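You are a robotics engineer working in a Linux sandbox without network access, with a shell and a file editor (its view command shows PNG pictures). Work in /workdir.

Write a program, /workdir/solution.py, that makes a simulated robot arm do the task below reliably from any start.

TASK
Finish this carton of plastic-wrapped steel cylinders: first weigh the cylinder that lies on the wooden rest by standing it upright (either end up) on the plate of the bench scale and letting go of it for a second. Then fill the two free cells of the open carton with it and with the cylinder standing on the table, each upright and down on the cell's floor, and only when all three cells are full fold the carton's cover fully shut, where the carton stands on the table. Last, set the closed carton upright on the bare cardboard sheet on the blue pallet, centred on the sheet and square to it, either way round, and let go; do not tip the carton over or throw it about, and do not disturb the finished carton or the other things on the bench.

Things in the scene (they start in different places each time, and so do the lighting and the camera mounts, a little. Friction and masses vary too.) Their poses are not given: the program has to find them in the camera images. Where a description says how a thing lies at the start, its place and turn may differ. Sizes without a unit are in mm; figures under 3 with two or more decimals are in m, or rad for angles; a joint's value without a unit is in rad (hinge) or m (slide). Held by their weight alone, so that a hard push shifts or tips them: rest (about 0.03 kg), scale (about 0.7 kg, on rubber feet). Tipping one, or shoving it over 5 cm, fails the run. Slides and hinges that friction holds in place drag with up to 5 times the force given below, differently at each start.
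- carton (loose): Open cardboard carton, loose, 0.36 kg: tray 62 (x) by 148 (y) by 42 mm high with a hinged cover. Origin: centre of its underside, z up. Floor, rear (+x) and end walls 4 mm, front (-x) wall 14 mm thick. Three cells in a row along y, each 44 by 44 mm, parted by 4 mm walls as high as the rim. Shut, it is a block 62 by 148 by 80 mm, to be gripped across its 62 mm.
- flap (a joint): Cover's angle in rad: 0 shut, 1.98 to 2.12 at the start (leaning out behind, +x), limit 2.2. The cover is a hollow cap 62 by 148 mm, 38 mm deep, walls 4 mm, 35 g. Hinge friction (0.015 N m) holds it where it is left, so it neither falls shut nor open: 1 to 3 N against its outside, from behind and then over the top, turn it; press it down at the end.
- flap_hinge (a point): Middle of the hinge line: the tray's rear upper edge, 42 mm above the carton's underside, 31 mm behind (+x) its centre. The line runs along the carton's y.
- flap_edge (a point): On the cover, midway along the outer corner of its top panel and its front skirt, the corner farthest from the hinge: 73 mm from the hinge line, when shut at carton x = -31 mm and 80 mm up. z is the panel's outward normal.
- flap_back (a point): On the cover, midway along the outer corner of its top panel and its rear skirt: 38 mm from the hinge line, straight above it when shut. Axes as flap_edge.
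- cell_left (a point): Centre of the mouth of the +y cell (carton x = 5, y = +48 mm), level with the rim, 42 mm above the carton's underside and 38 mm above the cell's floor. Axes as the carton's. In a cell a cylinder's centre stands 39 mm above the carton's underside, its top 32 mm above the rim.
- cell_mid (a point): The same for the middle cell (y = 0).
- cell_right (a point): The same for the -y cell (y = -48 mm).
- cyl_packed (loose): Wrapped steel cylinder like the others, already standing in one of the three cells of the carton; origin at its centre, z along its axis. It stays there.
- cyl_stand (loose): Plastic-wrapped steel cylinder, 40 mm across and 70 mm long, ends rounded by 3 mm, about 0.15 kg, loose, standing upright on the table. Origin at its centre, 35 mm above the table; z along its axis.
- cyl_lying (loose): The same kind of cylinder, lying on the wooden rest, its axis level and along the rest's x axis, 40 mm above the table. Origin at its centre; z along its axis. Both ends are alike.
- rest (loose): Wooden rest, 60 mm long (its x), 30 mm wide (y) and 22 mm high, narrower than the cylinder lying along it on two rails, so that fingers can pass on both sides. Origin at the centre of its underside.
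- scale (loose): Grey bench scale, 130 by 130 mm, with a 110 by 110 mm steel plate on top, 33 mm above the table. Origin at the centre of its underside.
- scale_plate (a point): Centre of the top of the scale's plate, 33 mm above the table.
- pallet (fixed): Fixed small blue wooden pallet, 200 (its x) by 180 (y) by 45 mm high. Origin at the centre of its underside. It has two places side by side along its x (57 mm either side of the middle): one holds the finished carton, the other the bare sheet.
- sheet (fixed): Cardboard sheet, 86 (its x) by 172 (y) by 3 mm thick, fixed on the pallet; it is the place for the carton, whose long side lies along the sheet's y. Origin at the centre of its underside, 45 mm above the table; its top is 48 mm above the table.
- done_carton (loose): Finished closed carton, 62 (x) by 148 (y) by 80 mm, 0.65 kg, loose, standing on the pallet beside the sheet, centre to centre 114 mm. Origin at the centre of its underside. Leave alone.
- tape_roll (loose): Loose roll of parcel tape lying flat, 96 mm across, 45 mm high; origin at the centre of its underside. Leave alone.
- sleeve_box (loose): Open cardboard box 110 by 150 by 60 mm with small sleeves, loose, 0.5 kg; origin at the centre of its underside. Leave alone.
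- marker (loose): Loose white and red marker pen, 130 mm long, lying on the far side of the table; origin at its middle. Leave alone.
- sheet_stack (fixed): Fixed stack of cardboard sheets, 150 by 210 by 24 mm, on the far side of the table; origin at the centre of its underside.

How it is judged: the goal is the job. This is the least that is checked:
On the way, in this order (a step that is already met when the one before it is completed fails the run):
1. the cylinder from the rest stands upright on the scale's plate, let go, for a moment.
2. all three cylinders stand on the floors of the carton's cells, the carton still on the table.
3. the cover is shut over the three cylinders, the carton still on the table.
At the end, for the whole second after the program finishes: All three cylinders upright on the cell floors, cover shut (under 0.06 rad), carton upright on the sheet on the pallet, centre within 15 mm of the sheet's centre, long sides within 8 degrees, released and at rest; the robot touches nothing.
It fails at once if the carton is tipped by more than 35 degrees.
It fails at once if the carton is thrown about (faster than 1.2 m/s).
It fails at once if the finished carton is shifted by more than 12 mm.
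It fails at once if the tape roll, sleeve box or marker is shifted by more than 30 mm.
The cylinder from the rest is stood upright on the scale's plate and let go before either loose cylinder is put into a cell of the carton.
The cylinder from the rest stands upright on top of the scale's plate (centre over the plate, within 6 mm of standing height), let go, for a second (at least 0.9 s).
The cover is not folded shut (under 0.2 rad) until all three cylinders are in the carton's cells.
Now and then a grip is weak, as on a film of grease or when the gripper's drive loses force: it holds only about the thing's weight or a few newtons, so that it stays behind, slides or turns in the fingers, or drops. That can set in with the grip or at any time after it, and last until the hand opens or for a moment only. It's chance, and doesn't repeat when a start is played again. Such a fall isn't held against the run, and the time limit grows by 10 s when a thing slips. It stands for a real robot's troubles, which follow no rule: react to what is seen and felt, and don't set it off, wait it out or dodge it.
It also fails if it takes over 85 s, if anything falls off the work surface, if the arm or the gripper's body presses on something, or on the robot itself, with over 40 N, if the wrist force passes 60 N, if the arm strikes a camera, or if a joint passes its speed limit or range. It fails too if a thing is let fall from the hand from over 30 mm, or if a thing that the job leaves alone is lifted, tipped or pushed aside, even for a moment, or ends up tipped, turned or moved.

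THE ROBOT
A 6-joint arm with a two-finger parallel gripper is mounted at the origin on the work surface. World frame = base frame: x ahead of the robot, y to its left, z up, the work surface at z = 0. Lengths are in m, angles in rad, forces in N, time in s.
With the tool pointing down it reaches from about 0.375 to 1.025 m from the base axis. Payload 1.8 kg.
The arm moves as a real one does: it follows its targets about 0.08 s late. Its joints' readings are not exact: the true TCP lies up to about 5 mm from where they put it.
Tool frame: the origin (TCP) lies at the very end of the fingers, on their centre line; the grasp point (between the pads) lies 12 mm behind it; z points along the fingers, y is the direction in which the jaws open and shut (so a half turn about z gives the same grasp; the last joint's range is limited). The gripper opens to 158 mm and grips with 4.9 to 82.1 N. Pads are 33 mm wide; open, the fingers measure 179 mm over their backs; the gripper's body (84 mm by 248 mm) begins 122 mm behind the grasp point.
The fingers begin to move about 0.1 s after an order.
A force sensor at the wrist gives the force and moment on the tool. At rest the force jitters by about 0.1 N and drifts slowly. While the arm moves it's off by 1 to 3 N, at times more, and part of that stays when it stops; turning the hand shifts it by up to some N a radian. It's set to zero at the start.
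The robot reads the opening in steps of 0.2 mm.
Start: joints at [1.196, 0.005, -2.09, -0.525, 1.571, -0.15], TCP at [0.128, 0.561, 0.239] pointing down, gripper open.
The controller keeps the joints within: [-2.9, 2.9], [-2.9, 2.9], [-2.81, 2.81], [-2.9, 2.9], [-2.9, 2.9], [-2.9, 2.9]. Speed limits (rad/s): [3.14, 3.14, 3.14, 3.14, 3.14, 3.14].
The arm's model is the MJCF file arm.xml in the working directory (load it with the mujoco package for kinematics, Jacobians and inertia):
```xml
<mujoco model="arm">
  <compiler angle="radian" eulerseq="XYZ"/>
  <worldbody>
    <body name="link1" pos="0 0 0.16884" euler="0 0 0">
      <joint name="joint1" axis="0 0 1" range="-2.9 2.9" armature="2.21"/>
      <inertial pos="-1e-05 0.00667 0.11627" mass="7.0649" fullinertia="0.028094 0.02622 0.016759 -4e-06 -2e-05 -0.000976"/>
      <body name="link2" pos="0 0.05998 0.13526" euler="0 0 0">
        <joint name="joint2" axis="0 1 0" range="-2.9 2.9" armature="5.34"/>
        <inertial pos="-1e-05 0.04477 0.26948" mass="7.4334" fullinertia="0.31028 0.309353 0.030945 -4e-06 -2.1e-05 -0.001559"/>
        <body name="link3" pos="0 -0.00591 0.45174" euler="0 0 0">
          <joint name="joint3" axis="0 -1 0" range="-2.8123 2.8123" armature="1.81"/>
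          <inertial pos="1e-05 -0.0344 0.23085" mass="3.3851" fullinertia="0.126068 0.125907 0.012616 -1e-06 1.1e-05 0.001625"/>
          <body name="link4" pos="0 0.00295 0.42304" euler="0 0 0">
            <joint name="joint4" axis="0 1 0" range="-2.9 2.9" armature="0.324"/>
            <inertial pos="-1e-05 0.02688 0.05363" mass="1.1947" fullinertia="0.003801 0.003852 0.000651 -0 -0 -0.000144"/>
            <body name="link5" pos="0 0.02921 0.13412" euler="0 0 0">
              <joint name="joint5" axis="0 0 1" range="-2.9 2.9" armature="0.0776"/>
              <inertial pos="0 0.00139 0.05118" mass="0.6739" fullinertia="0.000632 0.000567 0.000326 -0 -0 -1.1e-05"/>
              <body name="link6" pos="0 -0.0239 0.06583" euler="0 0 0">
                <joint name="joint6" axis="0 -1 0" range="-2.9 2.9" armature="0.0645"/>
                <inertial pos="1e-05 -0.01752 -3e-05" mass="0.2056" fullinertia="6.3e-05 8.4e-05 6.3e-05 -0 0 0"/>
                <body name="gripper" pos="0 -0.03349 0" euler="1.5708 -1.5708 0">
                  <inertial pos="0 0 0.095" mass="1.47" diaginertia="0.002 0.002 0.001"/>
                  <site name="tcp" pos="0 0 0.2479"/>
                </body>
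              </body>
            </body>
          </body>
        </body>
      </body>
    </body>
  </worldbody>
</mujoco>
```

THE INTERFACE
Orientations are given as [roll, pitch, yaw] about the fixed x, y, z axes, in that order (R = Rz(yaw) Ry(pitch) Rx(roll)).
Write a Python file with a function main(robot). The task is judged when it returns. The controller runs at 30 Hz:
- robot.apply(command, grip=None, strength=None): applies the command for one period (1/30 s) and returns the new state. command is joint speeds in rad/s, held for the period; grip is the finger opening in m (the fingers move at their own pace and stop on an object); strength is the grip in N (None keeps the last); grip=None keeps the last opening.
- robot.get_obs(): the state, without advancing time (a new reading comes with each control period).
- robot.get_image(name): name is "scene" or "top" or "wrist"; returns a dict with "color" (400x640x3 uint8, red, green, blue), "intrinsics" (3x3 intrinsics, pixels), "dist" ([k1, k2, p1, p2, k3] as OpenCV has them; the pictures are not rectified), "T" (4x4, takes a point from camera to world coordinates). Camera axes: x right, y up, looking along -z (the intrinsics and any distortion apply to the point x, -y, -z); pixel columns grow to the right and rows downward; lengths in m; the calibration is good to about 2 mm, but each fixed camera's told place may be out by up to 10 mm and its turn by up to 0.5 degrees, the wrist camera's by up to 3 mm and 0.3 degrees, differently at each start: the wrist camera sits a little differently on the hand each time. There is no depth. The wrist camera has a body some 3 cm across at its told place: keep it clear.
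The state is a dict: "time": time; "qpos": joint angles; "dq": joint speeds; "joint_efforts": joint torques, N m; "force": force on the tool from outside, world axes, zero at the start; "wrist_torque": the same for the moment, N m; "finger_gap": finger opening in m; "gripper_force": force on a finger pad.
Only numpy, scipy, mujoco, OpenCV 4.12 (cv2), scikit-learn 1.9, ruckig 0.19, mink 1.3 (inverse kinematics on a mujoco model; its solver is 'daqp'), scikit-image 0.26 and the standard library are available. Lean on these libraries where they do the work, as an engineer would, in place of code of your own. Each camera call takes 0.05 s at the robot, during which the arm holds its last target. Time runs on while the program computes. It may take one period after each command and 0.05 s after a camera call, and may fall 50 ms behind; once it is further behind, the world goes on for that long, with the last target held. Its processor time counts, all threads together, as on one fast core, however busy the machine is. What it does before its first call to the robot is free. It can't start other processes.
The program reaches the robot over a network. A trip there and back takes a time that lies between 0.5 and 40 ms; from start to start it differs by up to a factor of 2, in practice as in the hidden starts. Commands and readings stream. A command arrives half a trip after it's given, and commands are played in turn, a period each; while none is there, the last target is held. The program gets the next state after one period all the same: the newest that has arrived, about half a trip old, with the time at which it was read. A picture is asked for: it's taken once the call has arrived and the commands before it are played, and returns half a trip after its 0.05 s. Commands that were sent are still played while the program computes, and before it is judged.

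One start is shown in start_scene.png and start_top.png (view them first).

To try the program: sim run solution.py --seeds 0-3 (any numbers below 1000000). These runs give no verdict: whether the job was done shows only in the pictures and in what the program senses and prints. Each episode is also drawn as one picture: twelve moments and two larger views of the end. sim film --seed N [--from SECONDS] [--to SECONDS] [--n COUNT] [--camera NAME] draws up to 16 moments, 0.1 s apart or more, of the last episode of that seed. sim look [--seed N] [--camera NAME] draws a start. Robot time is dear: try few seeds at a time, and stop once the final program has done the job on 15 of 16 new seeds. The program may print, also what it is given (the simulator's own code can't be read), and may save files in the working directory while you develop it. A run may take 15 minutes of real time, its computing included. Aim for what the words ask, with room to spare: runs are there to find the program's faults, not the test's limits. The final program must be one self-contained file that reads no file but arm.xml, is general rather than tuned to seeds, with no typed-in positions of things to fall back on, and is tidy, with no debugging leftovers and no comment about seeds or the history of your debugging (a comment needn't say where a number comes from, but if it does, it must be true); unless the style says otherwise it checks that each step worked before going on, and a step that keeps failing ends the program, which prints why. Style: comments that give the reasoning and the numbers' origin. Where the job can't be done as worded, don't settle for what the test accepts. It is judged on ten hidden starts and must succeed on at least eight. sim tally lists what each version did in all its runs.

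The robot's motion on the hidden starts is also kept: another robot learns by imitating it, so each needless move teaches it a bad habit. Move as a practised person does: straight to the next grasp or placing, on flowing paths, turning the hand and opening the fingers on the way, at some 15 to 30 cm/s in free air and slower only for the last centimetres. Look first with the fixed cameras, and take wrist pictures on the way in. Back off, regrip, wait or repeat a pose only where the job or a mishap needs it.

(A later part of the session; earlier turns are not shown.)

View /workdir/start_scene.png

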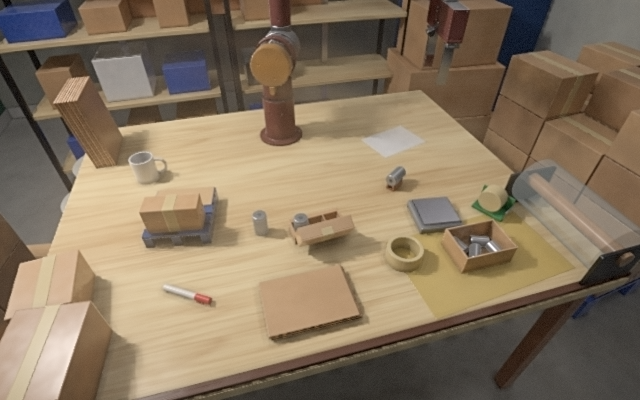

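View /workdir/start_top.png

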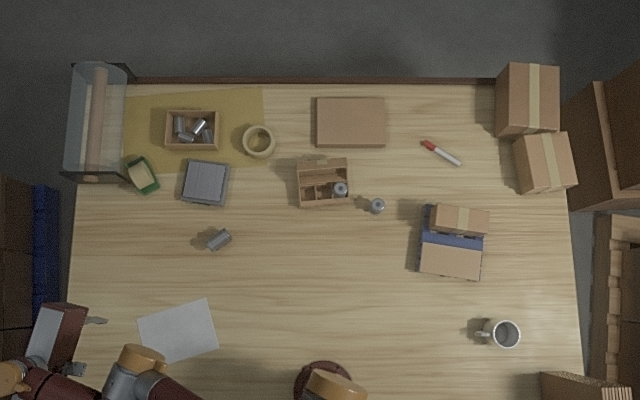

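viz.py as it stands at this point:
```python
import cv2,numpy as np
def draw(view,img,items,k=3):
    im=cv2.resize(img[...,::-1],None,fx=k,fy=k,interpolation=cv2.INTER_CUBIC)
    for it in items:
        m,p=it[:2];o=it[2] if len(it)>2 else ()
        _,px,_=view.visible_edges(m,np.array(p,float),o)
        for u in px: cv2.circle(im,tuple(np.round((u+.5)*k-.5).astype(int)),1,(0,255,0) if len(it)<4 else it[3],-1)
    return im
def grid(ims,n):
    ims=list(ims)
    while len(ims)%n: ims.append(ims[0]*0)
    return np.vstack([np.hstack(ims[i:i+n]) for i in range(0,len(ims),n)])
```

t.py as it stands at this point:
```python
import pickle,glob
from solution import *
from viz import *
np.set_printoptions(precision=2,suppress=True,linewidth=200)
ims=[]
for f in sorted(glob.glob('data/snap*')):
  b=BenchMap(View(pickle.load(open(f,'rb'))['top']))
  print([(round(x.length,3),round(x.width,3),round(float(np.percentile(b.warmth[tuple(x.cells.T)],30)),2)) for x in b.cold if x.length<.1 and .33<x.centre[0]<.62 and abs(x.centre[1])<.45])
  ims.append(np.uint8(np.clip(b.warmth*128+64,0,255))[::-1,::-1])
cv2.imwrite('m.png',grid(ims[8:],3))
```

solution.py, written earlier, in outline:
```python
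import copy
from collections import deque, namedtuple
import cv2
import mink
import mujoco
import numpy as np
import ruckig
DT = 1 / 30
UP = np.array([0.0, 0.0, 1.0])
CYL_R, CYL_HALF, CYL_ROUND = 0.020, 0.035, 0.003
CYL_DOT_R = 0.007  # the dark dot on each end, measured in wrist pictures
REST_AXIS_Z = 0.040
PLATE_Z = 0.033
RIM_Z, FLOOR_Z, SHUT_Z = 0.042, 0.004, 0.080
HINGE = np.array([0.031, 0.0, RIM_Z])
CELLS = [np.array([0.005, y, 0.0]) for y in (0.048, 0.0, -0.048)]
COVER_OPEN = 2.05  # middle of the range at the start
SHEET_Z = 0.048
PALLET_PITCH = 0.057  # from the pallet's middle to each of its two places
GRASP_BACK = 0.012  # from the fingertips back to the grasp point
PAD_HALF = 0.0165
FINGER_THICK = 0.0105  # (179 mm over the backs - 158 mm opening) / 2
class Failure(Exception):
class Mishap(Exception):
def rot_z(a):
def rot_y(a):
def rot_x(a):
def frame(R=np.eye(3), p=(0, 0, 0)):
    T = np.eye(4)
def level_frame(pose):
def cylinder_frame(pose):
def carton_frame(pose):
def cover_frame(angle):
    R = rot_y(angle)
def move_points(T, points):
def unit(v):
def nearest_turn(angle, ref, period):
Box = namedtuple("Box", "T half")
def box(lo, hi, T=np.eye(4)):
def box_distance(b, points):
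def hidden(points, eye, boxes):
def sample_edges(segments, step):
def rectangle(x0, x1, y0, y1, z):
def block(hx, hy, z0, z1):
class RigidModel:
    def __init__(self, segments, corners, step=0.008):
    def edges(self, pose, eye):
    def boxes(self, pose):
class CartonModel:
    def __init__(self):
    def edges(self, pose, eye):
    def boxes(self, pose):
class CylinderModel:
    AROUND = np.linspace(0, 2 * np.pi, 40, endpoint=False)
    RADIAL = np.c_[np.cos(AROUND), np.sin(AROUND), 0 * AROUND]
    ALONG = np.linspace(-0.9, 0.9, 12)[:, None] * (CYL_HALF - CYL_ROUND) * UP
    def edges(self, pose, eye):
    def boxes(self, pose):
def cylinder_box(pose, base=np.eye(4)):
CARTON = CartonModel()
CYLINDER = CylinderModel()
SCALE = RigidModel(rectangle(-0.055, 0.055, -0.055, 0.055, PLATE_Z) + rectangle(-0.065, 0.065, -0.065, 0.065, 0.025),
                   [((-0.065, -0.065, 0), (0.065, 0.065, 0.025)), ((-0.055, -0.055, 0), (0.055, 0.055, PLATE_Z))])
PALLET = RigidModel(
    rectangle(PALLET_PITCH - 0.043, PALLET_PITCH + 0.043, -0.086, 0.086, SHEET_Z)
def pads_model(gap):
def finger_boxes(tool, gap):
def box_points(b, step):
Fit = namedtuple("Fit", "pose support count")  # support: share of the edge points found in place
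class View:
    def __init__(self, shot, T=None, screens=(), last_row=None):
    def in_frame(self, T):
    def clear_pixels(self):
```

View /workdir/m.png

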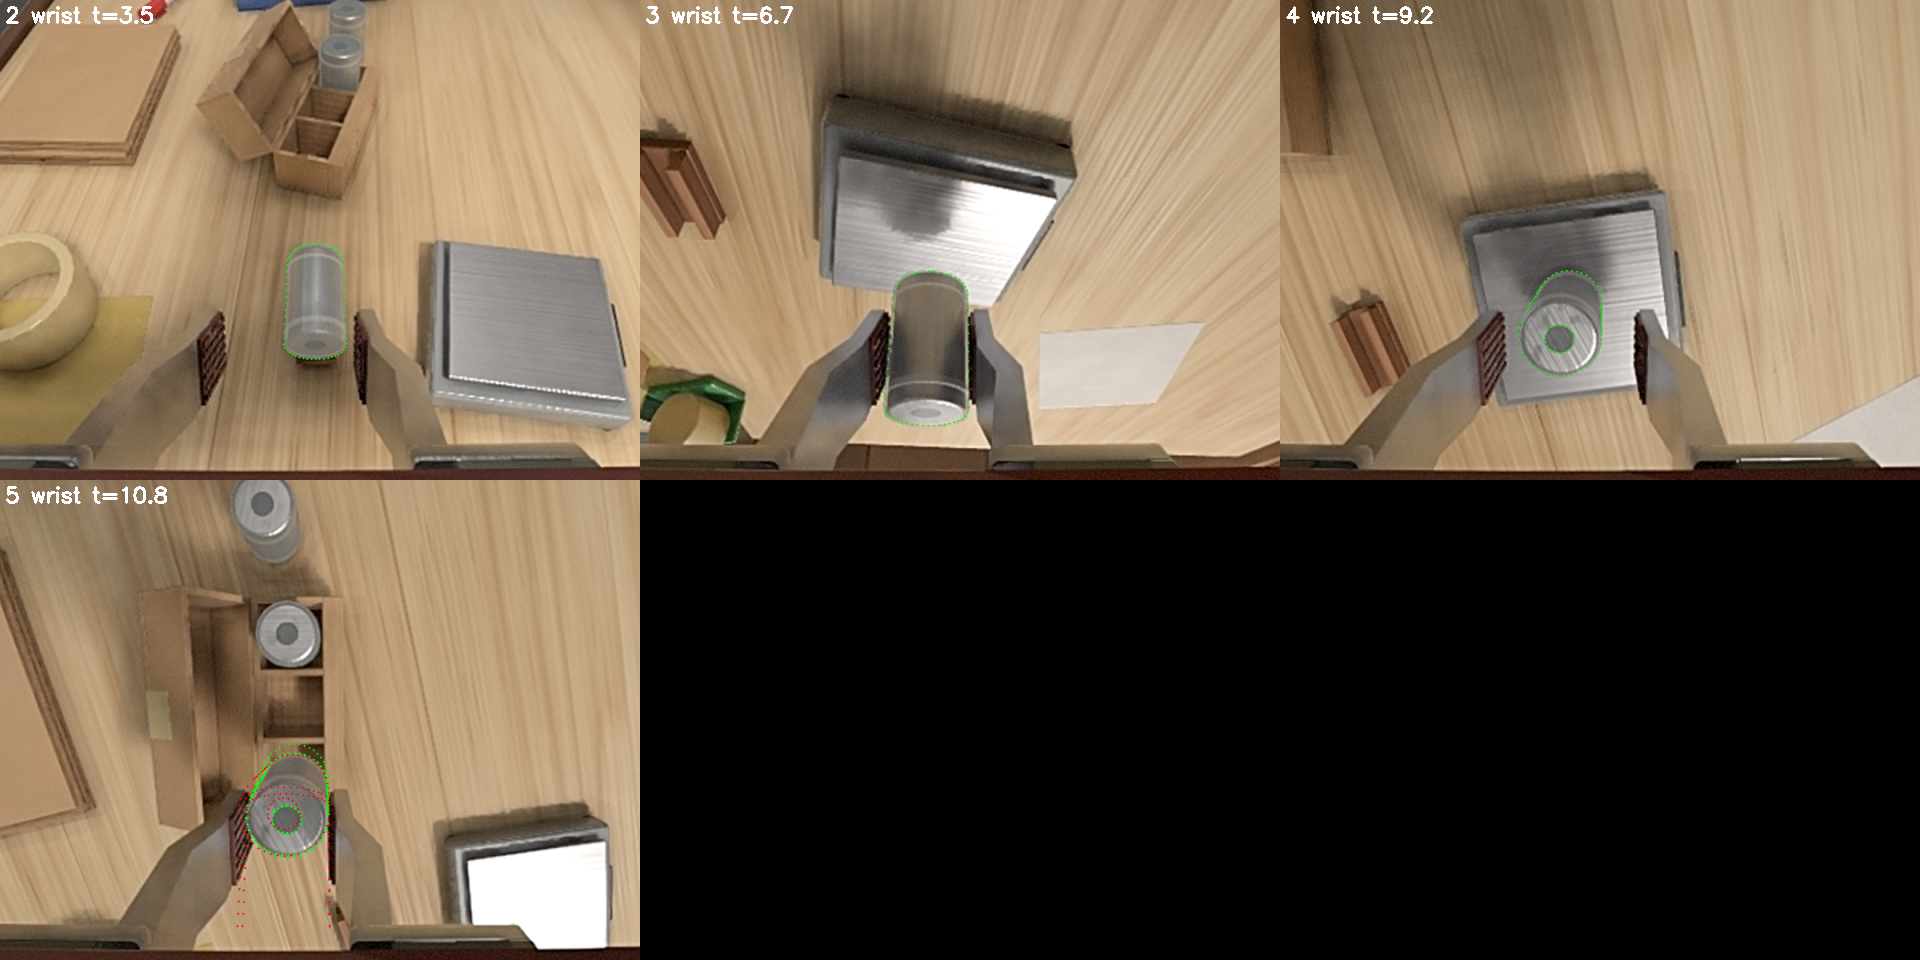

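```bash
cd /workdir; cat > t.py <<'E'
import pickle,glob
import solution as S
from solution import *
from viz import *
np.set_printoptions(precision=4,suppress=True,linewidth=200)
L=pickle.load(open(sorted(glob.glob('data/run*'))[-1],'rb'))
ims=[]
seen=set()
for x in L['fits']:
  if x['idx']<2 or x['idx'] in seen: continue
  seen.add(x['idx'])
  s=L['shots'][x['idx']][2];v=View(s,x['T'],[Box(*b) for b in x['screens']],312)
  c=v.project(x['pose'][:3]).astype(int)
  p=x['pose'].copy();p[2]=x['start'][2]
  f=v.refine(CYLINDER,x['pose']+(v.eye-x['pose'][:3]).tolist().__add__([0,0])*np.array((p[2]-x['pose'][2])/(v.eye[2]-x['pose'][2])),(.005,.005,0,0,.03))
  print(f)
  k=6
  ims.append(draw(v,s['color'],[(CYLINDER,f.pose)],k)[(c[1]-62)*k:(c[1]+62)*k,(c[0]-55)*k:(c[0]+55)*k])
cv2.imwrite('m.png',grid(ims,2))
E
python t.py
```

View /workdir/m.png

```text
Fit(pose=array([ 0.5242,  0.1926,  0.04  , -1.502 ,  1.5863]), support=np.float64(0.953125), count=64)
Fit(pose=array([ 0.0008, -0.    , -0.012 ,  0.    ,  0.7719]), support=np.float64(0.640625), count=64)
Fit(pose=array([0.3784, 0.1832, 0.068 , 0.    , 0.0002]), support=np.float64(0.6309523809523809), count=84)
Fit(pose=array([ 0.0065, -0.0001,  0.0122,  0.    , -0.0149]), support=np.float64(0.7738095238095238), count=84)
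```

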